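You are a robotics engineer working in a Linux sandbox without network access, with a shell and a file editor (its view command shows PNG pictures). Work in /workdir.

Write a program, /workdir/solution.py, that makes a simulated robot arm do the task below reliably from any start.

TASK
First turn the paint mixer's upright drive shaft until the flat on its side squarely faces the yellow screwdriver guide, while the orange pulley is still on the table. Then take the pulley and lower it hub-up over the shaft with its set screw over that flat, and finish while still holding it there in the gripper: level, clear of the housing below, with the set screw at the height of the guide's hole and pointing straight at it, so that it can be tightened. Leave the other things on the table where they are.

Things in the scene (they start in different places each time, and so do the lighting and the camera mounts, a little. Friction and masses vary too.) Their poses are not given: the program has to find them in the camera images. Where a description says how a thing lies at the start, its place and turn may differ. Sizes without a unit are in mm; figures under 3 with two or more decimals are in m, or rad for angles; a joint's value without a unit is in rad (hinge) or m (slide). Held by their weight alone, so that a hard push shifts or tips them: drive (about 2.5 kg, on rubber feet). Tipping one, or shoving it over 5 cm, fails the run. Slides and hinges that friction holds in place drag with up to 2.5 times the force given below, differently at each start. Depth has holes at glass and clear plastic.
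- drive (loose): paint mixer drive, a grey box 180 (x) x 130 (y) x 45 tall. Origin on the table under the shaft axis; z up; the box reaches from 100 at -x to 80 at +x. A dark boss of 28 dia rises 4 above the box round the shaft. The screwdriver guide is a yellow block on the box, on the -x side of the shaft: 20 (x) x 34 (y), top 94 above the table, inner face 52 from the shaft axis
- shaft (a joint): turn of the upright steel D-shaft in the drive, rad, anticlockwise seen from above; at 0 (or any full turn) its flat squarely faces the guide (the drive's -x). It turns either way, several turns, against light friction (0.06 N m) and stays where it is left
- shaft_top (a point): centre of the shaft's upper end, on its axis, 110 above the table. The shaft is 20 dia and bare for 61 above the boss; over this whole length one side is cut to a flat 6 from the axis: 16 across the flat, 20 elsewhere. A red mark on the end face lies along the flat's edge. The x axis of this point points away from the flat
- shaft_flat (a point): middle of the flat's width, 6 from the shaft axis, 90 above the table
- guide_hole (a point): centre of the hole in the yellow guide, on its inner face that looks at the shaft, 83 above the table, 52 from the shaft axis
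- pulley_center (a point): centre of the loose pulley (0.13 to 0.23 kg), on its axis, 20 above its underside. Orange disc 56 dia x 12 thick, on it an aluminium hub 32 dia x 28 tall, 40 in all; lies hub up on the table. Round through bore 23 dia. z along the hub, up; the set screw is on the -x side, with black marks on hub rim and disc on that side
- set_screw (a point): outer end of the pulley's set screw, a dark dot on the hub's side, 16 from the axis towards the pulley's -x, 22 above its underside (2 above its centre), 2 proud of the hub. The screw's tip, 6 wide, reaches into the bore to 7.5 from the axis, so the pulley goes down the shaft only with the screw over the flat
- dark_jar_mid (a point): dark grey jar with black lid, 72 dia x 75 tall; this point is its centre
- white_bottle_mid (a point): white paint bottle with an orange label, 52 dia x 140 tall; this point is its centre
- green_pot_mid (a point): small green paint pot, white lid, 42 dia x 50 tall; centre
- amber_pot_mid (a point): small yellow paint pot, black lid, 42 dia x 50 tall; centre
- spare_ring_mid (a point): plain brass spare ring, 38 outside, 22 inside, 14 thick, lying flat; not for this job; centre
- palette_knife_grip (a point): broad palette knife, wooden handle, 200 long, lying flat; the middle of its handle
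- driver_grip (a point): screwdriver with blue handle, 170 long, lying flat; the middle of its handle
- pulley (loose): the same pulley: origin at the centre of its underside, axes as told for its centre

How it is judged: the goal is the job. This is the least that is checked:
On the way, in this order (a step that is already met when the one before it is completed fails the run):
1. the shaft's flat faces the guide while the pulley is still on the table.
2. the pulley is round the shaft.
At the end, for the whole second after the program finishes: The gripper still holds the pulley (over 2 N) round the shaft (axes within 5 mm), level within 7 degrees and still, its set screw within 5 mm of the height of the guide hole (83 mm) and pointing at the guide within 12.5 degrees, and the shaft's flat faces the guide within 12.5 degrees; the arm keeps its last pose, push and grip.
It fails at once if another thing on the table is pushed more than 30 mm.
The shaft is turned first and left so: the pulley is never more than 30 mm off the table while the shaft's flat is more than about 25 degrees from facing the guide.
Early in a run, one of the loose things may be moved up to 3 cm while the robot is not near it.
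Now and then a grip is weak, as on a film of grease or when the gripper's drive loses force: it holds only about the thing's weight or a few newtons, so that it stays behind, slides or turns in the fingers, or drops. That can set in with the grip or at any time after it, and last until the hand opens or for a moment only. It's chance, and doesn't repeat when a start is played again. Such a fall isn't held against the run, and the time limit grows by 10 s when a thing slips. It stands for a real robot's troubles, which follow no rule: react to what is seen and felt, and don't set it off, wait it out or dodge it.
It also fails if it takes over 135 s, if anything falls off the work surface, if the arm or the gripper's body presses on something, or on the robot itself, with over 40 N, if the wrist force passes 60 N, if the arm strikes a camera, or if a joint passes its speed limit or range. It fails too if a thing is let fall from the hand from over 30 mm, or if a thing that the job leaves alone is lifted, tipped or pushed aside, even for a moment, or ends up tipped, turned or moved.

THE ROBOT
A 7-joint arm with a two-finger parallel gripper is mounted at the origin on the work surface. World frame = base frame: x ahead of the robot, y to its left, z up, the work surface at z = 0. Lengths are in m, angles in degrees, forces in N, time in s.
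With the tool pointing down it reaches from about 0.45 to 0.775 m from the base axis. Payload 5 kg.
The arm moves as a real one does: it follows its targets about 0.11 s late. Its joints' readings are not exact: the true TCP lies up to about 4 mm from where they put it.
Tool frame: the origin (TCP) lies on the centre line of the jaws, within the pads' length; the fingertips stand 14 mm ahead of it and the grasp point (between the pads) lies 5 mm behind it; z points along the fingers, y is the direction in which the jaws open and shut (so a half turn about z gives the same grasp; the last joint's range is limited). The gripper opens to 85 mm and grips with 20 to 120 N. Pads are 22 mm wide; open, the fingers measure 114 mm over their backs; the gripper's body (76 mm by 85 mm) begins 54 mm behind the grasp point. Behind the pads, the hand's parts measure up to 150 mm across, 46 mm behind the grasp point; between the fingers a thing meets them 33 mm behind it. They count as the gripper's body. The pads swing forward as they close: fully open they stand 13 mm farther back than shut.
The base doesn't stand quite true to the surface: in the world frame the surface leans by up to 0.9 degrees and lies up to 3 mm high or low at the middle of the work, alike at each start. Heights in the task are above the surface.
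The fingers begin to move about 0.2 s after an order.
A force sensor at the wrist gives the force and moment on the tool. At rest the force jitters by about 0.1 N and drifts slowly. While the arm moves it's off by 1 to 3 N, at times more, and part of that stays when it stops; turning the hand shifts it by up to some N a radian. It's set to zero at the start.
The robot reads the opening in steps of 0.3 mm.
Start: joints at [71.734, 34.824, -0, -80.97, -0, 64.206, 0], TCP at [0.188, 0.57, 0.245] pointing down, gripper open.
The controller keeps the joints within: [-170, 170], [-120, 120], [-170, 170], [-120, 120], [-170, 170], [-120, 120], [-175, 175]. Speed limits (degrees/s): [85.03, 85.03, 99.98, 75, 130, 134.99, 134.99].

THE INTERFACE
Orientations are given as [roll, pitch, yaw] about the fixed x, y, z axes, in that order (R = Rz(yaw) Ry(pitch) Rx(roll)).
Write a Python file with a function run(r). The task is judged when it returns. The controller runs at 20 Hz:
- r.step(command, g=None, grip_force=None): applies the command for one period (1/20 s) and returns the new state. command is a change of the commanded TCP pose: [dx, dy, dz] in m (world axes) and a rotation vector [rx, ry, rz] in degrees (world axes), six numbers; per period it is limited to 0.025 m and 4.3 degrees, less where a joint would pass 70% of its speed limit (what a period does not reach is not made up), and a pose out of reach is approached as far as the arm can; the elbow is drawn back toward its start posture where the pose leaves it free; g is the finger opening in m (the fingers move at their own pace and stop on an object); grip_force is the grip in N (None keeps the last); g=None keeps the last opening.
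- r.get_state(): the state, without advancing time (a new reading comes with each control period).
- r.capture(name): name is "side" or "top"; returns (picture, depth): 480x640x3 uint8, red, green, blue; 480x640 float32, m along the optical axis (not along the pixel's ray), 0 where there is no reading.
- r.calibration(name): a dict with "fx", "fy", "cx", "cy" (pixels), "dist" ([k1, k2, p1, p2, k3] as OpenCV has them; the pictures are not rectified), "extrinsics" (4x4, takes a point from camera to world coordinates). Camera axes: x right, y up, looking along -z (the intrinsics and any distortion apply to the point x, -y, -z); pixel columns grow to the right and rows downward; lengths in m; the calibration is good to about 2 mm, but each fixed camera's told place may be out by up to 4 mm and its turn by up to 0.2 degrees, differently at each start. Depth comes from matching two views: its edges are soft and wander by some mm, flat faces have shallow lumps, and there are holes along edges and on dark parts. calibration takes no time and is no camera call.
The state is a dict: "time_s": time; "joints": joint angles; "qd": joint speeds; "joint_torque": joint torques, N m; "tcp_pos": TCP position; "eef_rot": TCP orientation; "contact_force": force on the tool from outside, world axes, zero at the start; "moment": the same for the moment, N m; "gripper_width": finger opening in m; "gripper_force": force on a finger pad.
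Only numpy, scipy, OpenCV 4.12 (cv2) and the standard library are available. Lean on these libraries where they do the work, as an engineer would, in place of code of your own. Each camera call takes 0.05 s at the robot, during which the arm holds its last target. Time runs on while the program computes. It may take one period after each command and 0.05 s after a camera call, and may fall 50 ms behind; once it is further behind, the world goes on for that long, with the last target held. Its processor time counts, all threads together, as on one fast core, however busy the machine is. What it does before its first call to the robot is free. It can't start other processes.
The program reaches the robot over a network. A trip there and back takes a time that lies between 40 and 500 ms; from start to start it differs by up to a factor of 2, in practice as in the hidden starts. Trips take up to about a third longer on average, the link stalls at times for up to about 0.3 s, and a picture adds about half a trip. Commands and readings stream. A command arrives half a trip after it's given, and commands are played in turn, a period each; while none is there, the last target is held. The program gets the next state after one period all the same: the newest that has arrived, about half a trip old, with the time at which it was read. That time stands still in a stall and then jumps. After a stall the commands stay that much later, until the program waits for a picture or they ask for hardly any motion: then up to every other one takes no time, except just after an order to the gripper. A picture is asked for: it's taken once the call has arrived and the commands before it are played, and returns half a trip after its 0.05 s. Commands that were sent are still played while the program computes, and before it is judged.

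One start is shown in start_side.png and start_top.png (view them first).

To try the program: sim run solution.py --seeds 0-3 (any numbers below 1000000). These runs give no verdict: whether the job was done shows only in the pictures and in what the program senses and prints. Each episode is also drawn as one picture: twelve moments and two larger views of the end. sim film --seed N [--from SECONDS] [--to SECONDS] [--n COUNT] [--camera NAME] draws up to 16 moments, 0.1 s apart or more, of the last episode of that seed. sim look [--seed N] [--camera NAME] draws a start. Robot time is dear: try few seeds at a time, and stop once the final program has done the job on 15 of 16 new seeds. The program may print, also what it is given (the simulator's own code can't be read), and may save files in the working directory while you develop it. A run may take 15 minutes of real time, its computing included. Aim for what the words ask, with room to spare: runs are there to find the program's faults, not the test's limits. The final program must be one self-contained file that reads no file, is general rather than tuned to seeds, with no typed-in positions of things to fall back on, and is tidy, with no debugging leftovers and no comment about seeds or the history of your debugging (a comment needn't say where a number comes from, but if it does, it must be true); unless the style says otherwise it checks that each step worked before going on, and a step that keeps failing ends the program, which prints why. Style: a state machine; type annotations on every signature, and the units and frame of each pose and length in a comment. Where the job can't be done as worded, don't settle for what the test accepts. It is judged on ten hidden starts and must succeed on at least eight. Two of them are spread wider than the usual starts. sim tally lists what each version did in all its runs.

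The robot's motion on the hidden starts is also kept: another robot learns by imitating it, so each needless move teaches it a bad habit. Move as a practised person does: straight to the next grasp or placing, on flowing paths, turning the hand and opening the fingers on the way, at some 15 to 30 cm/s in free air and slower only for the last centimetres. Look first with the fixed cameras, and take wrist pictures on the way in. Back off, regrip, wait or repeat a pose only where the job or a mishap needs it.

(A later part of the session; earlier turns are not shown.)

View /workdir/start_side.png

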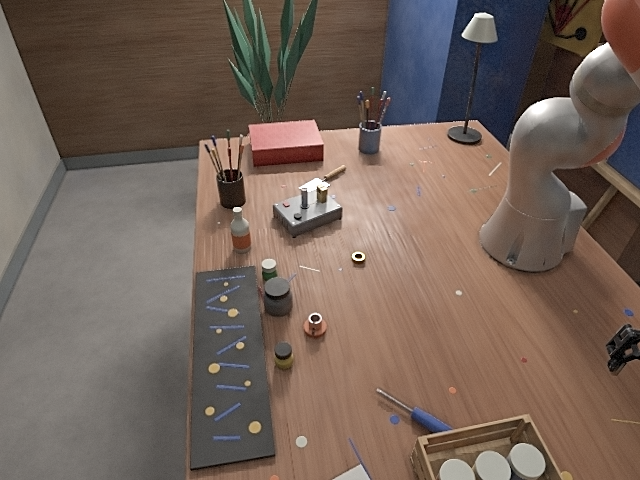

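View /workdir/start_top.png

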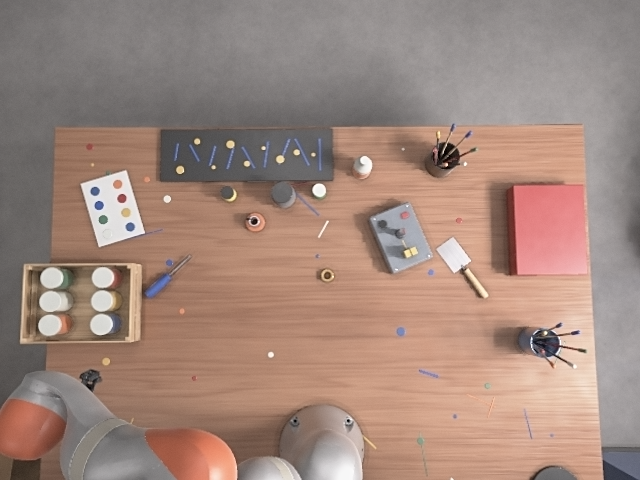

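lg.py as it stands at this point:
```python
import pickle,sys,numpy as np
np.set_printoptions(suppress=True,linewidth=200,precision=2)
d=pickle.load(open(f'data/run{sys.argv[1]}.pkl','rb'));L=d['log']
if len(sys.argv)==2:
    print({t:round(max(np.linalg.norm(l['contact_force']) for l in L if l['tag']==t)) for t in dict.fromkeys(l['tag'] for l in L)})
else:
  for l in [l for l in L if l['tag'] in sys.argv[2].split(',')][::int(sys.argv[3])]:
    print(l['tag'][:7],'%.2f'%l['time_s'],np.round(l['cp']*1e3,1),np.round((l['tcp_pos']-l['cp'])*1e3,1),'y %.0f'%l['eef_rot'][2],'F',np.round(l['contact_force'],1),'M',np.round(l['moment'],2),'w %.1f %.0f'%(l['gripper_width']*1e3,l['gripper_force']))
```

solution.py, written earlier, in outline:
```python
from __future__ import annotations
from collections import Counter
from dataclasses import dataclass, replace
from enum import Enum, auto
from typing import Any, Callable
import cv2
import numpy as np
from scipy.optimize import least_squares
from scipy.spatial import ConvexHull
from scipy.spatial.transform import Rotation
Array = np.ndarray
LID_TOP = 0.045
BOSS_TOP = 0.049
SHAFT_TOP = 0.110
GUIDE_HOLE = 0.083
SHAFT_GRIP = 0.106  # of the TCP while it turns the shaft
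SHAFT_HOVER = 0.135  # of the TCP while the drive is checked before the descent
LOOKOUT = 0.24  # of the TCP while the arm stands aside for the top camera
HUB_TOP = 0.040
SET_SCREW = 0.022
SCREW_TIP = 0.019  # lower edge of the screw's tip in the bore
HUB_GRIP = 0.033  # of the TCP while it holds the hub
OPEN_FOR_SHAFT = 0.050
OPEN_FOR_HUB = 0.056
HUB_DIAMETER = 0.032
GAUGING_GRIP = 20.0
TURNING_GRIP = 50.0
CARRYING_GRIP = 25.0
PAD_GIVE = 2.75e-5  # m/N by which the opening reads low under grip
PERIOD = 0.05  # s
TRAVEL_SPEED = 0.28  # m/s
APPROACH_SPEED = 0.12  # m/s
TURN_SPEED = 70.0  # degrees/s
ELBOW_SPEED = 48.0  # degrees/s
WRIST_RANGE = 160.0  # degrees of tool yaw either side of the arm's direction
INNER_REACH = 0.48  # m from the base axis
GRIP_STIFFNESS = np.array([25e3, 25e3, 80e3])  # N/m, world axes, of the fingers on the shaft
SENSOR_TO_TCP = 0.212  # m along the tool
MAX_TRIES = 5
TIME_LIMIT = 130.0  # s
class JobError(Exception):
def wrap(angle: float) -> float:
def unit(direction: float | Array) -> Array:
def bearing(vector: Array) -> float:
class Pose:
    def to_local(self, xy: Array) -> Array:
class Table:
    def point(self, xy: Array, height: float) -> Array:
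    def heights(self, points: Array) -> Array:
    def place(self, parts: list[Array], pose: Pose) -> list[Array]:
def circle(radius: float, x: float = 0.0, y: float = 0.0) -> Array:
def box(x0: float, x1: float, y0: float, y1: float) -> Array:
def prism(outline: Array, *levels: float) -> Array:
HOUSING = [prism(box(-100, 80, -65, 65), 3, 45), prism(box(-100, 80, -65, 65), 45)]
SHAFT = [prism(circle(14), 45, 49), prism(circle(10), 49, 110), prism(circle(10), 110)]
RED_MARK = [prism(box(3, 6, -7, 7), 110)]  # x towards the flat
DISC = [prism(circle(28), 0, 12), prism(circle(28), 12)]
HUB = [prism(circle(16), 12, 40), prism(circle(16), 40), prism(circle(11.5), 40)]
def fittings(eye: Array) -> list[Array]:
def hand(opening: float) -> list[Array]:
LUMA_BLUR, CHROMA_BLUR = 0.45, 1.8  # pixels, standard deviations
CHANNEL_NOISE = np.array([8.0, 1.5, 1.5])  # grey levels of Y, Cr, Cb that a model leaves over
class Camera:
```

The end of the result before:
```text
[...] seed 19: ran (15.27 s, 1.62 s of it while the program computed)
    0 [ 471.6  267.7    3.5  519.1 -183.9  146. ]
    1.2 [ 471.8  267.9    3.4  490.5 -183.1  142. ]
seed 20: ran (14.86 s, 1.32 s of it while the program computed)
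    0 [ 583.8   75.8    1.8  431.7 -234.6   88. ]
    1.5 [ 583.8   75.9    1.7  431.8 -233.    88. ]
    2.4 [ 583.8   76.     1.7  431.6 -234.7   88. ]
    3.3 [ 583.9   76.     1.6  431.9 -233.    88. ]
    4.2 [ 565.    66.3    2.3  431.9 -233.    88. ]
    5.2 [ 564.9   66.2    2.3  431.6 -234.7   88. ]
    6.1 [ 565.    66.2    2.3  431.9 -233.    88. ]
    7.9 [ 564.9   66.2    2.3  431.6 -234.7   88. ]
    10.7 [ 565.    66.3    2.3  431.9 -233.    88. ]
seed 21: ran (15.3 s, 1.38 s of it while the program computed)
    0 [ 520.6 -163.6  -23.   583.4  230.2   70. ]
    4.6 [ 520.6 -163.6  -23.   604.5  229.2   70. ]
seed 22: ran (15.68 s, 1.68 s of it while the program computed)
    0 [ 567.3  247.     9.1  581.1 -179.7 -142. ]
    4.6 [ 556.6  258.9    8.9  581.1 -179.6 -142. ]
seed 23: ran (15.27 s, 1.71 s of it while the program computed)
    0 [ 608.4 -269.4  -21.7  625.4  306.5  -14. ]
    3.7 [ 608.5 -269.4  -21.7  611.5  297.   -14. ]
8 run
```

```bash
cd /workdir; sim run dev.py --seeds 16-23 | grep -v -e drawn -e printed -e survey; cat > hv.py <<'E'
from solution import *
import pickle,sys,glob
ims=[]
for k in range(len(glob.glob('data/run*'))):
    d=pickle.load(open(f'data/run{k}.pkl','rb'));c=Camera(d['cal']['side'])
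    if 'h' not in d['T']: continue
    for n,tag,im,p,y,J in d['pics']:
        if n=='side' and tag in('insert','check'):
            v=View(c,*im,J['tables']['side']);dr=J['drive_side'];h=float(J['table'].heights(p))
            u,w=c.project(v.table.point(dr.xy,h-.03))[0].astype(int);r=int(.075*440/np.linalg.norm(c.origin-p));s=300/2/r
            I=cv2.resize(im[0][w-r:w+r,u-r:u+r],(300,300),interpolation=2)
            for P in v.table.place(hand(.032),Pose(dr.xy,y,h))+v.table.place(DISC,Pose(dr.xy,0,h-.033+d['T']['h']/1e3-.061)): cv2.polylines(I,[cv2.convexHull(((c.project(P)-[u,w]+r+.5)*s).astype('i4'))],True,(0,255,0))
            ims.append(I)
            if tag=='check': print(k,round(d['T']['h'],1),height_on_shaft(v,dr,Pose(dr.xy,y,h)))
ims+=[ims[0]*0]*(-len(ims)%6)
cv2.imwrite('pics/z.png',np.vstack([np.hstack(ims[i:i+6]) for i in range(0,len(ims),6)])[...,::-1])
E
OPENBLAS_NUM_THREADS=1 python3 hv.py
```

View /workdir/pics/z.png

```text
seed 16: ran (39.21 s, 0.56 s of it while the program computed)
  peaks (forces smoothed over 0.04 s; joint_speed as a share of its limit): {'wrist_N': 47.76, 'joint_speed': 0.5}
      0.8 s  drive at [ 0.55 -0.36], pulley at [0.52 0.22], flat -36 degrees from the guide
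      5.9 s  the drive has moved by [ 0.5 30. ] mm
      8.1 s  the flat slants -7 degrees to the pad (-0.02 N m)
     10.0 s  turned the shaft by 43 degrees
     14.6 s  the red mark lies 4 degrees from the guide
     24.6 s  done
    TRUTH screw height err -7.1  free +x 2.8 -x 2.8  flat 2.9 (Mz 0.07)
    run 7
seed 17: ran (39.49 s, 0.58 s of it while the program computed)
  peaks (forces smoothed over 0.04 s; joint_speed as a share of its limit): {'wrist_N': 24.27, 'joint_speed': 0.49}
      1.0 s  drive at [ 0.58 -0.18], pulley at [0.43 0.17], flat 43 degrees from the guide
      7.2 s  the flat slants 3 degrees to the pad (0.10 N m)
      9.1 s  turned the shaft by -46 degrees
      9.7 s  the pulley has moved by [15.1 17.1] mm
     13.1 s  the red mark lies 7 degrees from the guide
     23.4 s  done
    TRUTH screw height err -1.1  free +x 0.7 -x 1.8  flat -2.9 (Mz -0.12)
    run 4
seed 18: ran (41.78 s, 0.64 s of it while the program computed)
  peaks (forces smoothed over 0.04 s; joint_speed as a share of its limit): {'wrist_N': 39.1, 'joint_speed': 0.48}
      1.2 s  drive at [0.52 0.11], pulley at [ 0.59 -0.14], flat 72 degrees from the guide
      7.5 s  the flat slants 4 degrees to the pad (0.08 N m)
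      9.9 s  turned the shaft by -76 degrees
     10.7 s  the pulley has moved by [15.9 -0.4] mm
     13.8 s  the red mark lies -4 degrees from the guide
     24.7 s  done
    TRUTH screw height err -0.1  free +x 0.6 -x 1.9  flat -4.9 (Mz -0.11)
    run 6
seed 19: ran (38.88 s, 0.55 s of it while the program computed)
  peaks (forces smoothed over 0.04 s; joint_speed as a share of its limit): {'wrist_N': 25.71, 'joint_speed': 0.57}
      0.9 s  drive at [0.47 0.27], pulley at [ 0.52 -0.18], flat -88 degrees from the guide
      6.0 s  the flat slants -3 degrees to the pad (-0.07 N m)
      8.5 s  turned the shaft by 90 degrees
      9.1 s  the pulley has moved by [-28.7   0.8] mm
     12.8 s  the red mark lies -0 degrees from the guide
     23.6 s  done
    TRUTH screw height err -0.9  free +x -0.4 -x 0.6  flat 2.8 (Mz 0.05)
    run 5
seed 20: ran (43.93 s, 0.56 s of it while the program computed)
  peaks (forces smoothed over 0.04 s; joint_speed as a share of its limit): {'wrist_N': 29.5, 'joint_speed': 0.56}
      1.1 s  drive at [0.59 0.08], pulley at [ 0.43 -0.23], flat 143 degrees from the guide
      6.6 s  the flat slants 23 degrees to the pad (0.10 N m)
     10.2 s  turned the shaft by -166 degrees
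     16.0 s  the drive has moved by [-18.9 -10. ] mm
     16.0 s  the red mark lies 10 degrees from the guide
     24.4 s  the pulley met the shaft [-8.  1.] mm from its axis
     28.0 s  done
    TRUTH screw height err -1.7  free +x 0.0 -x 2.0  flat -3.1 (Mz -0.10)
    run 8
seed 21: ran (51.78 s, 0.61 s of it while the program computed)
  peaks (forces smoothed over 0.04 s; joint_speed as a share of its limit): {'wrist_N': 36.13, 'joint_speed': 0.48}
      1.3 s  drive at [ 0.52 -0.17], pulley at [0.58 0.23], flat -133 degrees from the guide
      8.1 s  the flat slants 3 degrees to the pad (0.07 N m)
     11.3 s  turned the shaft by 130 degrees
     12.1 s  the pulley has moved by [21.1 -1.2] mm
     15.8 s  the red mark lies 3 degrees from the guide
     17.1 s  the pulley slipped out on the way
     20.4 s  found the pulley at [0.6  0.23], 0 mm up
     23.4 s  the red mark lies 3 degrees from the guide
     35.1 s  done
    TRUTH screw height err -1.1  free +x 0.4 -x 2.1  flat -2.6 (Mz -0.06)
    run 11
seed 22: ran (41.79 s, 0.42 s of it while the program computed)
  peaks (forces smoothed over 0.04 s; joint_speed as a share of its limit): {'wrist_N': 25.84, 'joint_speed': 0.49}
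      0.9 s  drive at [0.57 0.25], pulley at [ 0.58 -0.18], flat 179 degrees from the guide
      6.4 s  the flat slants 15 degrees to the pad (0.11 N m)
     10.5 s  turned the shaft by -194 degrees
     14.8 s  the drive has moved by [-12.4  11.8] mm
     14.8 s  the red mark lies 15 degrees from the guide
     25.8 s  done
    TRUTH screw height err 0.4  free +x 0.4 -x -0.1  flat 0.9 (Mz 0.07)
    run 9
seed 23: ran (43.3 s, 0.62 s of it while the program computed)
  peaks (forces smoothed over 0.04 s; joint_speed as a share of its limit): {'wrist_N': 19.76, 'joint_speed': 0.5}
      0.9 s  drive at [ 0.61 -0.27], pulley at [0.62 0.31], flat 166 degrees from the guide
      8.2 s  the flat slants 7 degrees to the pad (0.11 N m)
     12.1 s  turned the shaft by -173 degrees
     12.8 s  the pulley has moved by [-14.   -9.5] mm
     16.9 s  the red mark lies -6 degrees from the guide
     27.4 s  done
    TRUTH screw height err -1.6  free +x 0.3 -x 2.1  flat -4.9 (Mz -0.11)
    run 10
8 run
0 61.0 0.06400000000000002
1 59.6 0.06200000000000001
2 59.5 0.05900000000000001
3 61.1 0.06200000000000001
4 59.9 0.046
5 60.1 0.05900000000000001
6 60.9 0.06300000000000001
7 53.9 0.06000000000000001
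8 59.3 0.06100000000000001
9 61.4 0.06000000000000001
10 59.4 0.046
11 59.9 0.046
```

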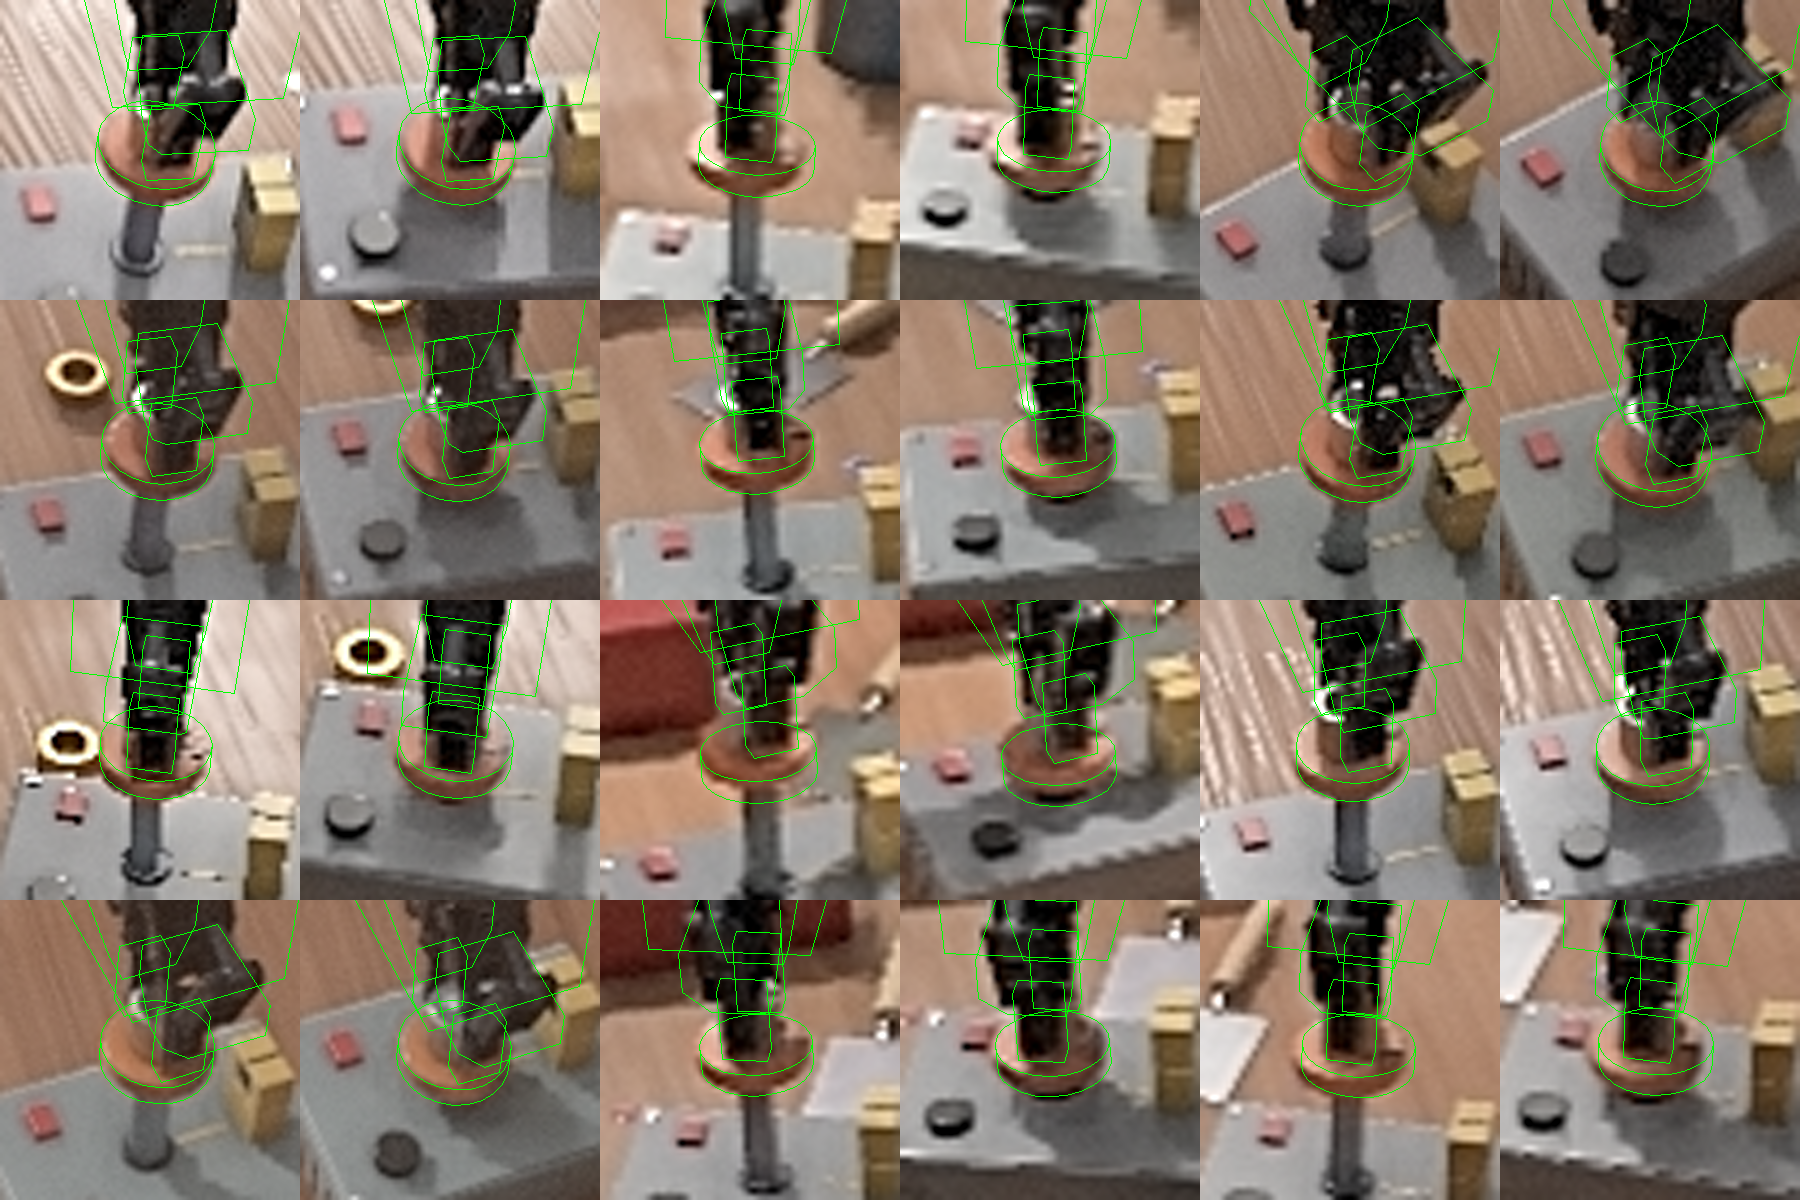

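```bash
cd /workdir; for k in 4 5 6 7 8 9 10 11; do python3 lg.py $k; done; python3 lg.py 7 grip_shaft 3;python3 lg.py 7 truth 5 | head -40; python3 lg.py 11 carry 2 | head -16; cat > hv2.py <<'E'
from solution import *
import pickle,sys,glob
np.set_printoptions(suppress=True,linewidth=200,precision=2)
for k in range(len(glob.glob('data/run*'))):
    d=pickle.load(open(f'data/run{k}.pkl','rb'));c=Camera(d['cal']['side'])
    if 'h' not in d['T']: continue
    for n,tag,im,p,y,J in d['pics']:
        if n=='side' and tag=='check':
            view=View(c,*im,J['tables']['side']);drive=J['drive_side'];h=float(J['table'].heights(p))
            fingers = view.table.place(hand(HUB_DIAMETER), Pose(drive.xy,y,h))
            hs = np.arange(0.044, 0.076, 0.0005)
            swept = view.table.place([prism(circle(28), 44, 85)], drive)
            d2 = fit_drive(view, drive, hidden=fingers + swept);o='%2d true %.1f  d %s'%(k,d['T']['h'],(d2.xy-drive.xy)*1e3)
            for dr in(d2,drive):
                behind = view.table.place(HOUSING + fittings(dr.to_local(view.camera.origin[:2]))[:-1], dr)
                patch = Patch(view, swept, 2, hidden=fingers)
                C=[]
                for h in hs:
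                    pl=view.table.place(DISC+HUB[:1],Pose(dr.xy,0,h))
                    L1=patch.layers(behind+[pl[0],pl[2]]);L2=patch.layers(behind+pl)
                    C.append([(patch.unexplained(L1,CHROMA_BLUR,patch.colours[:,1])**2).mean(),(patch.unexplained(L2,CHROMA_BLUR,patch.colours[:,1])**2).mean(),np.abs(patch.unexplained(L2,LUMA_BLUR,patch.colours[:,0])).mean(),np.sqrt(1+patch.misfit(behind+pl)**2).mean()])
                C=np.array(C);b=C.argmin(0);m=abs(hs-hs[b[0]])<.005;o+=' | %s loc %.1f'%(hs[b]*1e3,hs[m][C[m,3].argmin()]*1e3)
            print(o)
E
OPENBLAS_NUM_THREADS=1 python3 hv2.py
```

```text
{'reach_shaft': 3, 'grip_shaft': 2, 'turn_shaft': 6, 'find_pulley': 0, 'grasp_pulley': 8, 'carry': 8, 'insert': 3, 'check': 2, 'truth': 25}
{'reach_shaft': 7, 'grip_shaft': 24, 'turn_shaft': 5, 'find_pulley': 0, 'grasp_pulley': 6, 'carry': 6, 'insert': 5, 'check': 4, 'truth': 26}
{'reach_shaft': 5, 'grip_shaft': 44, 'turn_shaft': 11, 'find_pulley': 2, 'grasp_pulley': 4, 'carry': 6, 'insert': 3, 'check': 3, 'truth': 39}
{'reach_shaft': 3, 'grip_shaft': 30, 'turn_shaft': 4, 'find_pulley': 1, 'grasp_pulley': 7, 'carry': 6, 'insert': 3, 'check': 3, 'truth': 49}
{'reach_shaft': 6, 'grip_shaft': 3, 'turn_shaft': 6, 'find_pulley': 4, 'grasp_pulley': 7, 'carry': 7, 'insert': 11, 'check': 3, 'truth': 30}
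{'reach_shaft': 3, 'grip_shaft': 16, 'turn_shaft': 11, 'find_pulley': 1, 'grasp_pulley': 5, 'carry': 5, 'insert': 2, 'check': 3, 'truth': 26}
{'reach_shaft': 2, 'grip_shaft': 13, 'turn_shaft': 7, 'find_pulley': 4, 'grasp_pulley': 5, 'carry': 6, 'insert': 4, 'check': 4, 'truth': 20}
{'reach_shaft': 4, 'grip_shaft': 30, 'turn_shaft': 8, 'find_pulley': 0, 'grasp_pulley': 4, 'carry': 4, 'search_pulley': 3, 'insert': 2, 'check': 3, 'truth': 37}
grip_sh 6.03 [ 555.2 -356.7  131.5] [ 0.1 -0.5  0.1] y 62 F [-0.2  0.  -0. ] M [-0.    0.01 -0.  ] w 49.9 0
grip_sh 6.17 [ 555.3 -345.2  131.5] [ -0.1 -12.    0.1] y 62 F [-0.2 -0.1  0. ] M [-0.    0.02 -0.01] w 49.9 0
grip_sh 6.33 [ 555.6 -329.7  131. ] [ -0.4 -27.1   0.5] y 62 F [-0.1 -0.9  0.1] M [-0.05  0.01 -0.  ] w 49.9 0
grip_sh 6.47 [ 555.6 -327.2  119.9] [ -0.4 -22.5  11.7] y 62 F [ 0.  -1.9  0.5] M [-0.06  0.01 -0.01] w 49.9 0
grip_sh 6.61 [ 555.6 -327.2  104.8] [-0.  -8.7 26.7] y 62 F [-0.3 -0.1 -0.2] M [ 0.03  0.02 -0.01] w 49.9 0
grip_sh 6.78 [ 555.6 -327.2  102.4] [ 0.3 -0.4 22.5] y 62 F [-0.2  0.1  0.6] M [ 0.02  0.01 -0.  ] w 49.9 0
grip_sh 6.92 [ 555.6 -327.2  102.4] [ 0.1 -0.   9. ] y 62 F [ 0.1 -0.3 -0.5] M [-0.01  0.01 -0.01] w 49.9 0
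grip_sh 7.07 [ 555.6 -327.2  102.4] [-0.   0.1  0.9] y 62 F [-0.3  0.1 -0.9] M [-0.01  0.02 -0.  ] w 49.9 0
grip_sh 7.22 [ 555.6 -327.2  102.4] [0.  0.1 0.1] y 62 F [-0.1 -0.2 -0.3] M [-0.01  0.   -0.  ] w 48.5 0
grip_sh 7.38 [ 555.6 -327.2  102.4] [0. 0. 0.] y 62 F [-0.1 -0.2 -0.2] M [-0.01  0.01 -0.01] w 26.7 0
grip_sh 7.53 [ 554.9 -327.   102.4] [0.1 0.  0. ] y 62 F [-11.7   5.1  11.4] M [ 1.02  2.41 -0.05] w 16.4 22
grip_sh 7.67 [ 554.6 -326.8  102.5] [ 0.4 -0.1 -0.1] y 62 F [-11.5   5.2  11.1] M [ 1.03  2.41 -0.05] w 16.4 22
grip_sh 7.81 [ 554.5 -326.7  102.5] [ 0.4 -0.2 -0.1] y 62 F [-10.4   4.4  10.1] M [ 0.92  2.18 -0.05] w 16.4 22
grip_sh 7.94 [ 554.5 -326.7  102.5] [ 0.1 -0.1  0. ] y 62 F [-2.9  1.3  2.7] M [ 0.26  0.61 -0.03] w 16.4 21
grip_sh 8.12 [ 554.6 -326.7  102.5] [-0.  0.  0.] y 62 F [-0.4  0.  -0. ] M [-0.03  0.08 -0.03] w 16.4 21
truth 24.68 [ 553.8 -324.3   90.3] [-0. -0. -0.] y 8 F [-1.3  0.8 -1.3] M [ 0.01  0.08 -0.04] w 30.4 18
truth 24.93 [ 553.8 -324.3   90.3] [ 0.   0.1 -0. ] y 8 F [-1.4  0.6 -1.3] M [ 0.01  0.09 -0.04] w 30.4 18
truth 25.18 [ 553.8 -324.3   90.3] [ 0.  0. -0.] y 8 F [-1.3  0.6 -1.2] M [ 0.02  0.06 -0.04] w 30.4 18
truth 25.43 [ 553.8 -324.3   90.3] [ 0.   0.1 -0. ] y 8 F [-1.3  0.7 -1.3] M [ 0.01  0.06 -0.04] w 30.4 18
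truth 25.67 [ 553.9 -324.3   90.3] [-0.2  0.1 -0.1] y 8 F [-1.3  0.6 -1.2] M [ 0.02  0.05 -0.04] w 30.4 18
truth 25.92 [ 554.7 -324.2   90.3] [-0.9 -0.1 -0. ] y 8 F [-1.2  0.7 -1.3] M [ 0.02  0.06 -0.04] w 30.4 18
truth 26.15 [ 555.4 -324.1   90.3] [-1.3 -0.1 -0. ] y 8 F [-2.1  0.6 -1.3] M [-0.01  0.21 -0.04] w 30.4 18
truth 26.43 [ 556.1 -324.    90.3] [-1.2 -0.1 -0. ] y 8 F [-2.2  0.7 -1.2] M [ 0.01  0.26 -0.04] w 30.4 19
truth 26.67 [ 556.9 -323.9   90.3] [-1.3 -0.1 -0. ] y 8 F [-2.4  0.9 -1.2] M [ 0.03  0.3  -0.04] w 30.4 19
truth 26.93 [ 557.6 -323.8   90.3] [-1.2 -0.1 -0. ] y 8 F [-2.4  0.8 -1.1] M [ 0.04  0.31 -0.04] w 30.4 19
truth 27.16 [ 555.2 -324.1   90.3] [ 1.8  0.3 -0.1] y 8 F [-2.3  0.8 -1. ] M [ 0.04  0.31 -0.04] w 30.4 19
truth 27.40 [ 553.8 -324.3   90.3] [ 3.7  0.5 -0.1] y 8 F [-1.5  0.7 -1.3] M [ 0.01  0.1  -0.04] w 30.4 19
truth 27.67 [ 553.8 -324.3   90.3] [0.3 0.  0. ] y 8 F [-0.2  0.8 -1.2] M [ 0.05 -0.19 -0.04] w 30.4 19
truth 27.92 [ 553.8 -324.3   90.3] [0.1 0.1 0. ] y 8 F [-0.   0.6 -1.3] M [ 0.01 -0.18 -0.04] w 30.4 19
truth 28.16 [ 553.8 -324.3   90.3] [0.1 0.  0. ] y 8 F [-0.   0.7 -1.4] M [ 0.01 -0.19 -0.04] w 30.4 19
truth 28.39 [ 553.2 -324.4   90.3] [0.7 0.1 0. ] y 8 F [-0.   0.6 -1.4] M [ 0.01 -0.18 -0.05] w 30.4 19
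truth 28.68 [ 552.4 -324.5   90.3] [1.2 0.2 0. ] y 8 F [-0.   0.8 -1.2] M [ 0.05 -0.2  -0.04] w 30.4 19
truth 28.93 [ 551.7 -324.6   90.3] [1.2 0.2 0. ] y 8 F [ 0.1  0.7 -1.2] M [ 0.05 -0.2  -0.04] w 30.4 19
truth 29.17 [ 550.9 -324.7   90.3] [1.3 0.2 0. ] y 8 F [-0.   0.9 -1. ] M [ 0.05 -0.19 -0.04] w 30.4 19
truth 29.43 [ 550.2 -324.8   90.3] [1.3 0.2 0. ] y 8 F [-0.   0.8 -1.1] M [ 0.05 -0.19 -0.04] w 30.4 19
truth 29.68 [ 550.3 -324.8   90.3] [0.4 0.1 0. ] y 8 F [-0.   0.9 -1.2] M [ 0.05 -0.19 -0.04] w 30.4 19
truth 29.91 [ 553.8 -324.3   90.3] [-3.8 -0.5  0. ] y 8 F [-0.1  0.9 -1.1] M [ 0.05 -0.19 -0.04] w 30.4 19
truth 30.18 [ 553.8 -324.3   90.3] [-1.2 -0.1  0. ] y 8 F [-1.8  0.2 -1.4] M [-0.    0.18 -0.04] w 30.4 19
truth 30.42 [ 553.8 -324.3   90.3] [-0.5 -0.1 -0.1] y 8 F [-6.9 -0.1 -0.2] M [-0.13  1.26 -0.03] w 30.1 29
truth 30.67 [ 553.8 -324.3   90.3] [-0.5 -0.  -0.1] y 8 F [-7.  -0.4 -0.3] M [-0.17  1.3  -0.03] w 30.1 29
truth 30.92 [ 553.8 -324.3   89.5] [-0.5 -0.1  0.7] y 8 F [-7.3 -0.7 -0.6] M [-0.24  1.33 -0.03] w 30.1 29
truth 31.16 [ 553.8 -324.3   84.3] [-0.5 -0.1  5.9] y 8 F [-7.1 -0.7 -0.1] M [-0.25  1.34 -0.03] w 30.1 29
truth 31.43 [ 553.8 -324.3   83.7] [-0.5 -0.   2.2] y 8 F [-6.7 -0.4 -0.4] M [-0.17  1.21 -0.03] w 30.1 29
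truth 31.64 [ 553.5 -324.3   85. ] [-0.  -0.1  0.1] y 8 F [-16.8   5.4  36.9] M [ 1.02  3.27 -0.02] w 30.1 33
truth 31.93 [ 553.3 -324.4   85.8] [ 0.1 -0.1 -0.7] y 8 F [-16.6   5.5  36. ] M [ 1.05  3.21 -0.02] w 30.1 33
truth 32.18 [ 553.3 -324.4   85.8] [-0.2 -0.  -0.1] y 8 F [-3.9 -0.2 -0.6] M [-0.15  0.63 -0.03] w 30.1 29
truth 32.42 [ 553.3 -324.4   85.8] [-0.  0.  0.] y 8 F [-1.2  0.7  0.2] M [ 0.02  0.06 -0.04] w 45.9 0
truth 32.67 [ 553.5 -324.3  100. ] [ -0.2  -0.  -14.2] y 8 F [-1.2  0.5  0.1] M [ 0.02  0.06 -0.04] w 49.9 0
truth 32.92 [ 553.6 -324.3  105.3] [ -0.3   0.1 -16.2] y 8 F [-1.6  0.1 -1.4] M [ 0.02  0.06 -0.04] w 49.9 0
truth 33.18 [ 553.8 -324.3  105.3] [-0.  -0.  -0.5] y 8 F [-1.2  0.4  0.7] M [ 0.03  0.06 -0.05] w 49.9 0
truth 33.43 [ 554.2 -324.2  105.3] [-0.5 -0.   0. ] y 11 F [-0.8  0.8 -0.2] M [ 0.02  0.06 -0.04] w 49.9 0
truth 33.68 [ 554.6 -324.2  105.3] [-0.6  0.  -0. ] y 25 F [-0.6  1.   0.5] M [ 0.    0.05 -0.03] w 49.9 0
truth 33.92 [ 555.  -324.1  105.3] [-0.6 -0.1  0. ] y 43 F [-1.6  0.8  0.2] M [-0.    0.03 -0.02] w 49.9 0
truth 34.16 [ 555.4 -324.1  105.3] [-0.6 -0.   0. ] y 60 F [-0.2  0.3 -0.9] M [-0.01  0.02 -0.01] w 49.9 0
truth 34.42 [ 555.6 -324.1  105.3] [-0.3 -0.   0. ] y 80 F [0.6 0.4 0.5] M [-0.01 -0.    0.  ] w 49.9 0
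carry 15.97 [599.7 222.8  31.6] [0.1 0.  0. ] y 70 F [-0.2  0.   3.8] M [-0.08 -0.01 -0.  ] w 30.4 25
carry 16.07 [599.7 222.8  33.4] [ 0.1  0.  -1.8] y 70 F [-0.   0.2  1.9] M [-0.02 -0.06  0.  ] w 30.1 26
carry 16.18 [599.7 222.8  40. ] [ 0.1  0.  -8.4] y 70 F [0.4 0.  1.2] M [-0.05 -0.11  0.  ] w 30.4 22
carry 16.27 [599.7 222.8  52.7] [  0.1   0.  -21.2] y 70 F [0.5 0.2 1.2] M [-0.01 -0.13  0.01] w 30.4 15
carry 16.35 [599.7 222.8  70.2] [  0.2  -0.  -38.6] y 70 F [0.5 0.1 1.2] M [-0.01 -0.12  0.01] w 30.4 15
carry 16.48 [599.6 221.9  89.3] [  0.3   0.8 -57.8] y 70 F [ 0.7 -0.4  0.6] M [-0.09 -0.17 -0.  ] w 30.4 15
carry 16.57 [598.4 216.5 108.6] [  1.3   6.2 -76.9] y 70 F [ 0.3 -0.2 -1.5] M [-0.02 -0.05  0.01] w 30.4 15
carry 16.68 [595.6 203.  127.8] [  4.   19.8 -93.4] y 70 F [ 0.3 -0.3 -2.4] M [-0.03 -0.05  0.01] w 30.4 14
carry 16.77 [591.2 181.2 145.3] [   8.4   41.5 -104.4] y 70 F [-0.2 -0.7 -2.4] M [0.   0.03 0.  ] w 30.4 11
carry 16.88 [585.7 154.9 158. ] [  13.9   67.8 -104.4] y 70 F [ 1.7 -0.3 -0.5] M [-0.01 -0.17  0.  ] w 28.4 0
carry 16.98 [580.7 130.5 164.1] [ 19.   92.2 -91.7] y 70 F [ 0.7 -0.4 -0. ] M [0.01 0.   0.  ] w 10.9 0
carry 17.07 [577.9 116.9 166.6] [ 21.6 104.4 -76.8] y 70 F [0.1 1.7 0.1] M [ 0.06 -0.01  0.  ] w 0.3 0
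carry 23.61 [594.3 221.9  31.6] [0.2 0.  0.1] y 68 F [-0.3 -0.3  4.3] M [-0.1  -0.01 -0.  ] w 30.1 25
carry 23.72 [594.3 221.9  33.4] [ 0.2  0.  -1.8] y 68 F [-0.2 -0.3  4.3] M [-0.1  -0.01 -0.  ] w 30.1 25
carry 23.77 [594.3 221.9  39.9] [ 0.2 -0.  -8.3] y 68 F [-0.3 -0.3  4.3] M [-0.1  -0.01 -0.  ] w 30.1 25
carry 23.90 [594.3 221.9  52.7] [  0.2   0.  -21. ] y 68 F [-0.2 -0.3  4.4] M [-0.1  -0.   -0.01] w 30.1 25
 0 true 61.0  d [-0.21 -0.27] | [64.  55.5 64.5 64. ] loc 64.0 | [64.5 56.  64.5 64.5] loc 64.5
 1 true 59.6  d [3.46 0.95] | [59.5 61.  44.  62. ] loc 62.0 | [55.5 59.5 44.  44. ] loc 60.0
 2 true 59.5  d [-0.6   0.28] | [65.5 59.  60.  60. ] loc 61.0 | [65.  58.5 61.5 60.5] loc 60.5
 3 true 61.1  d [-0.17 -0.32] | [66.5 60.5 63.  62. ] loc 62.0 | [68.5 61.  63.  62.5] loc 64.0
 4 true 59.9  d [-0.53  0.  ] | [61. 58. 44. 49.] loc 61.0 | [60.5 54.5 44.  60.5] loc 60.5
 5 true 60.1  d [-0.27  2.5 ] | [63.5 59.5 44.  59.5] loc 59.5 | [60.  55.  58.  56.5] loc 56.5
 6 true 60.9  d [2.28 2.41] | [61.  60.5 44.  63.5] loc 63.5 | [58.  57.  75.5 59.5] loc 59.5
 7 true 53.9  d [ 0.32 -1.07] | [60.5 60.5 44.  60.5] loc 60.5 | [61.5 61.  44.  60.5] loc 60.5
 8 true 59.3  d [ 0.5  -0.01] | [60.5 56.5 62.  60.5] loc 60.5 | [60.5 57.  61.5 60.5] loc 60.5
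 9 true 61.4  d [-0.21  0.19] | [65.5 59.  63.  60.5] loc 61.0 | [65.5 59.  63.  60. ] loc 61.0
10 true 59.4  d [ 0.47 -0.89] | [60.  60.5 44.  62. ] loc 62.0 | [60.5 61.5 44.  46. ] loc 62.0
11 true 59.9  d [3.93 1.93] | [62.  62.5 44.  62.5] loc 62.5 | [57.5 60.  44.  44. ] loc 59.0
```

```bash
cd /workdir; python3 lg.py 6 grip_shaft 1 | tail -42 | head -34; python3 lg.py 11 grip_shaft 2 | tail -16; python3 - <<'E'
import pickle,numpy as np,glob
np.set_printoptions(suppress=True,linewidth=200,precision=1)
for k in range(12):
    d=pickle.load(open(f'data/run{k}.pkl','rb'));L=d['log']
    J0=[p[5] for p in d['pics'] if p[1]=='reach_shaft'][0];J1=[p[5] for p in d['pics'] if p[1]=='find_pulley'][0]
    g=[l for l in L if l['tag']=='grip_shaft'];F=max((l['contact_force'] for l in g),key=np.linalg.norm)
    print(k,'top',(J1['axis']-J1['drive_top'].xy)*1e3,'side',(J1['axis']-J1['drive_side'].xy)*1e3,'jaw',J1['jaw'],F,'z',[round(1e3*t.point(J1['axis'],0)[2],1) for t in J1['tables'].values()],sorted({round(l['gripper_force']) for l in L if l['tag'] in('carry','insert','check')}))
d=pickle.load(open(f'data/run7.pkl','rb'));print([(round(l['time_s'],1),round(l['gripper_force'])) for l in d['log'] if l['tag'] in('carry','insert')][::5])
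E
```

```text
grip_sh 5.42 [523.4 112.7 122.5] [0.  0.  6.3] y -42 F [ 1.5  0.1 -0.1] M [-0.   -0.   -0.05] w 49.9 0
grip_sh 5.47 [523.4 112.7 117.2] [ 0.1  0.  11.6] y -42 F [ 1.5  0.2 -0.1] M [-0.   -0.   -0.05] w 49.9 0
grip_sh 5.52 [523.4 112.7 111.4] [ 0.  -0.  17.4] y -42 F [ 1.4  0.1 -0. ] M [-0.01  0.   -0.05] w 49.9 0
grip_sh 5.58 [523.4 112.7 106.1] [ 0.   0.  22.7] y -42 F [ 1.5  0.1 -0. ] M [-0.   -0.   -0.05] w 49.9 0
grip_sh 5.63 [523.4 112.7 102.2] [ 0.   0.  26.6] y -42 F [ 1.4  0.1 -0.2] M [-0.01  0.   -0.05] w 49.9 0
grip_sh 5.68 [523.4 112.7 100.3] [ 0.   0.  28.5] y -42 F [1.5 0.1 0. ] M [-0.   -0.   -0.06] w 49.9 0
grip_sh 5.74 [523.4 112.7  99.8] [ 0.  0. 29.] y -42 F [ 1.4  0.  -0. ] M [-0.   -0.   -0.05] w 49.9 0
grip_sh 5.78 [523.4 112.7  99.8] [-0.   0.1 28.9] y -42 F [1.4 0.2 0.1] M [ 0.   -0.01 -0.05] w 49.9 0
grip_sh 5.81 [523.4 112.7  99.8] [ 0.   0.1 28.7] y -42 F [1.5 0.2 0.7] M [-0.    0.   -0.05] w 49.9 0
grip_sh 5.86 [523.4 112.7  99.8] [ 0.1 -0.  27.8] y -42 F [1.4 0.2 1.4] M [-0.01 -0.   -0.05] w 49.9 0
grip_sh 5.93 [523.4 112.7  99.8] [ 0.1  0.  24.3] y -42 F [1.3 0.2 1.3] M [-0.    0.   -0.05] w 49.9 0
grip_sh 5.97 [523.4 112.7  99.8] [ 0.2  0.1 22.1] y -42 F [1.4 0.1 1.5] M [ 0.01 -0.01 -0.05] w 49.9 0
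grip_sh 6.02 [523.4 112.7  99.8] [ 0.2  0.  17.5] y -42 F [1.6 0.8 0.7] M [ 0.   -0.01 -0.05] w 49.9 0
grip_sh 6.09 [523.4 112.7  99.8] [ 0.   0.  10.1] y -42 F [ 0.8  0.4 -2.1] M [ 0.    0.01 -0.05] w 49.9 0
grip_sh 6.14 [523.4 112.7  99.8] [-0.1 -0.   6.7] y -42 F [1.4 0.1 0. ] M [ 0.   -0.   -0.05] w 49.9 0
grip_sh 6.19 [523.4 112.7  99.8] [-0.  -0.   3.7] y -42 F [ 1.6  0.3 -0.9] M [ 0.   -0.01 -0.06] w 49.9 0
grip_sh 6.24 [523.4 112.7  99.8] [-0.1  0.   1.6] y -42 F [ 1.6  0.6 -1.3] M [-0.    0.   -0.06] w 49.9 0
grip_sh 6.28 [523.4 112.7  99.8] [-0.1 -0.   0.6] y -42 F [ 1.4  0.3 -0.8] M [-0.01 -0.   -0.06] w 49.9 0
grip_sh 6.33 [523.4 112.7  99.8] [-0.   0.   0.2] y -42 F [ 1.3  0.2 -0.2] M [ 0.   -0.01 -0.06] w 49.9 0
grip_sh 6.38 [523.4 112.7  99.8] [-0.  -0.   0.1] y -42 F [ 1.6  0.1 -0. ] M [-0.   -0.01 -0.06] w 49.9 0
grip_sh 6.43 [523.4 112.7  99.8] [-0.  0.  0.] y -42 F [ 1.6  0.1 -0.1] M [-0.   -0.01 -0.05] w 47.6 0
grip_sh 6.47 [523.4 112.7  99.8] [ 0. -0.  0.] y -42 F [ 1.6  0.2 -0.1] M [ 0.   -0.   -0.05] w 43.0 0
grip_sh 6.53 [523.4 112.7  99.8] [0. 0. 0.] y -42 F [1.6 0.1 0. ] M [ 0.   -0.   -0.06] w 33.0 0
grip_sh 6.58 [523.4 112.7  99.8] [-0.  0.  0.] y -42 F [-6.9 -9.3  9.9] M [-2.41  1.98  0.02] w 25.5 8
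grip_sh 6.63 [523.2 112.6  99.8] [-0.8 -0.8  0. ] y -42 F [-20.7 -22.7  30.9] M [-4.69  4.68  0.01] w 18.4 15
grip_sh 6.69 [522.5 111.9 100. ] [0.1 0.1 0. ] y -42 F [-12.8 -11.6  22.9] M [-2.62  3.1   0.01] w 16.1 22
grip_sh 6.74 [522.3 111.7 100.1] [ 0.3  0.2 -0.1] y -42 F [-12.4 -12.   22.8] M [-2.63  3.02  0.01] w 16.1 22
grip_sh 6.78 [522.2 111.6 100.2] [ 0.4  0.3 -0.2] y -42 F [-12.5 -12.   22.7] M [-2.62  3.02  0.01] w 16.1 22
grip_sh 6.83 [522.2 111.6 100.2] [ 0.5  0.4 -0.2] y -42 F [-12.5 -12.1  22.8] M [-2.62  3.02  0.01] w 16.1 22
grip_sh 6.88 [522.1 111.5 100.2] [ 0.6  0.4 -0.2] y -42 F [-12.5 -12.1  22.6] M [-2.62  3.01  0.01] w 16.1 22
grip_sh 6.92 [522.1 111.5 100.2] [ 0.5  0.5 -0.3] y -42 F [-12.4 -12.1  22.6] M [-2.62  3.01  0.01] w 16.1 22
grip_sh 6.93 [522.1 111.5 100.2] [ 0.6  0.5 -0.2] y -42 F [-12.4 -12.   22.5] M [-2.62  3.01  0.02] w 16.1 22
grip_sh 6.98 [522.1 111.5 100.2] [ 0.6  0.4 -0.2] y -42 F [-12.4 -12.   22.5] M [-2.61  3.    0.01] w 16.1 22
grip_sh 7.08 [522.1 111.5 100.2] [ 0.5  0.5 -0.2] y -42 F [-12.3 -12.1  22.4] M [-2.61  2.99  0.02] w 16.1 22
grip_sh 6.58 [ 513.7 -167.4  104.6] [ 0.1 -0.1 26.4] y -66 F [0.1 0.2 0.9] M [ 0.   -0.01  0.01] w 49.9 0
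grip_sh 6.71 [ 513.7 -167.4  104.6] [ 0.2  0.  15.9] y -66 F [-0.5 -0.9  0.6] M [ 0.01 -0.02  0.02] w 49.9 0
grip_sh 6.81 [ 513.7 -167.4  104.6] [ 0. -0.  6.] y -66 F [-0.5 -0.7 -1.2] M [ 0.01 -0.01  0.01] w 49.9 0
grip_sh 6.91 [ 513.7 -167.4  104.6] [-0.1  0.1  1. ] y -66 F [-0.3 -0.5 -1.4] M [ 0.02 -0.01  0.01] w 49.9 0
grip_sh 6.99 [ 513.7 -167.4  104.6] [-0.1  0.   0.1] y -66 F [-0.6 -0.7 -0.3] M [ 0.01 -0.01  0.01] w 49.9 0
grip_sh 7.08 [ 513.7 -167.4  104.6] [-0. -0.  0.] y -66 F [-0.5 -0.9 -0.2] M [ 0.01 -0.02  0.01] w 47.6 0
grip_sh 7.21 [ 513.7 -167.4  104.6] [ 0. -0. -0.] y -66 F [-0.3 -0.9  0.2] M [-0.04  0.08  0.01] w 28.1 0
grip_sh 7.28 [ 513.1 -167.6  104.7] [-0.3 -0.3 -0. ] y -66 F [-18.1  -7.7  17.7] M [-1.52  3.71 -0.04] w 16.9 9
grip_sh 7.39 [ 512.7 -167.9  104.8] [ 0.5  0.1 -0. ] y -66 F [-11.1  -4.6  14.1] M [-0.85  2.35  0.03] w 15.8 22
grip_sh 7.52 [ 512.8 -167.9  104.9] [ 0.4  0.1 -0.2] y -66 F [-11.1  -4.6  13.8] M [-0.86  2.34  0.03] w 15.8 22
grip_sh 7.60 [ 512.8 -167.9  104.9] [ 0.4  0.1 -0.1] y -66 F [-11.1  -4.4  13.8] M [-0.86  2.34  0.03] w 15.8 22
grip_sh 7.72 [ 512.8 -167.9  104.9] [ 0.4  0.1 -0.2] y -66 F [-11.   -4.6  13.4] M [-0.86  2.33  0.03] w 15.8 22
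grip_sh 7.81 [ 512.8 -167.9  104.9] [ 0.4  0.1 -0.1] y -66 F [-10.9  -4.5  13.4] M [-0.87  2.31  0.03] w 15.8 22
grip_sh 7.91 [ 512.8 -167.9  104.8] [ 0.1 -0.  -0. ] y -66 F [-3.5 -1.6  6.6] M [-0.24  0.77  0.06] w 15.8 22
grip_sh 8.01 [ 512.8 -167.9  104.9] [ 0. -0. -0.] y -66 F [-0.5 -0.9  1.5] M [-0.06  0.15  0.07] w 15.8 21
grip_sh 8.05 [ 512.8 -167.9  104.8] [ 0. -0.  0.] y -66 F [-0.3 -1.   0.8] M [-0.07  0.11  0.08] w 15.8 21
0 top [-0.3 -2.7] side [-3.1 -3.7] jaw 140.0 [ 2.4 -3.4  7.5] z [np.float64(-6.8), np.float64(0.0)] [25]
1 top [ 0.6 -2.2] side [-1.2 -5.4] jaw 16.0 [-24.8  -5.8  16. ] z [np.float64(-0.8), np.float64(-1.6)] [25, 26]
2 top [1.6 1.4] side [-2.2 -5. ] jaw 336.0 [ 5.1 -2.5  1. ] z [np.float64(-4.6), np.float64(-0.6)] [25]
3 top [ 0.7 -2.7] side [1.  3.1] jaw 312.0 [ 3.9 -4.4  5.3] z [np.float64(-5.6), np.float64(-8.9)] [25, 26, 27]
4 top [ 4.8 -5.6] side [ 0.2 -0.6] jaw 216.0 [1.5 1.3 1.4] z [np.float64(-3.0), np.float64(-0.2)] [24, 25]
5 top [-1.7 -4.3] side [-3.8  1.8] jaw 96.0 [  1.8 -20.8  12.6] z [np.float64(-5.1), np.float64(-3.4)] [24, 25]
6 top [ 0.6 -1.7] side [ 1.5 -5.3] jaw 228.0 [-20.7 -22.7  30.9] z [np.float64(-10.4), np.float64(-2.0)] [25, 26]
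7 top [2.7 2.3] side [-3.3  1.7] jaw 152.0 [-23.8   7.5  17.5] z [np.float64(-4.8), np.float64(-2.5)] [18, 19, 20, 23, 24, 25, 27]
8 top [-0.1 -0.1] side [-3.9 -2.3] jaw 324.0 [-0.4  0.1  3.4] z [np.float64(0.5), np.float64(-3.2)] [24, 25, 26]
9 top [ 1.9 -2.2] side [-0.3 -3. ] jaw 8.0 [15.9  2.4  2.1] z [np.float64(3.8), np.float64(0.4)] [25]
10 top [-2.5 -2.1] side [-1.4  0.3] jaw 324.0 [-8.7  5.   8.8] z [np.float64(-5.2), np.float64(-3.8)] [25]
11 top [-4.8 -6.2] side [ 5.4 -0.2] jaw 24.0 [-20.3  -8.5  19.7] z [np.float64(0.5), np.float64(-3.3)] [0, 10, 11, 13, 14, 15, 17, 22, 25, 26]
[(14.8, 25), (15.1, 25), (15.3, 25), (15.6, 25), (15.8, 20), (16.1, 19), (16.3, 19), (16.6, 19), (16.8, 19), (17.1, 19), (17.3, 19), (17.6, 19), (17.8, 19), (18.1, 19), (18.8, 19), (19.0, 19), (19.2, 19), (19.5, 19), (19.8, 19), (20.0, 19), (20.2, 19), (20.5, 19), (20.8, 19), (21.0, 19), (21.2, 19), (21.5, 19), (21.8, 19), (22.0, 19), (22.2, 19), (22.5, 18), (22.7, 18), (23.0, 18), (23.2, 18), (23.5, 18), (23.8, 18), (24.0, 18)]
```

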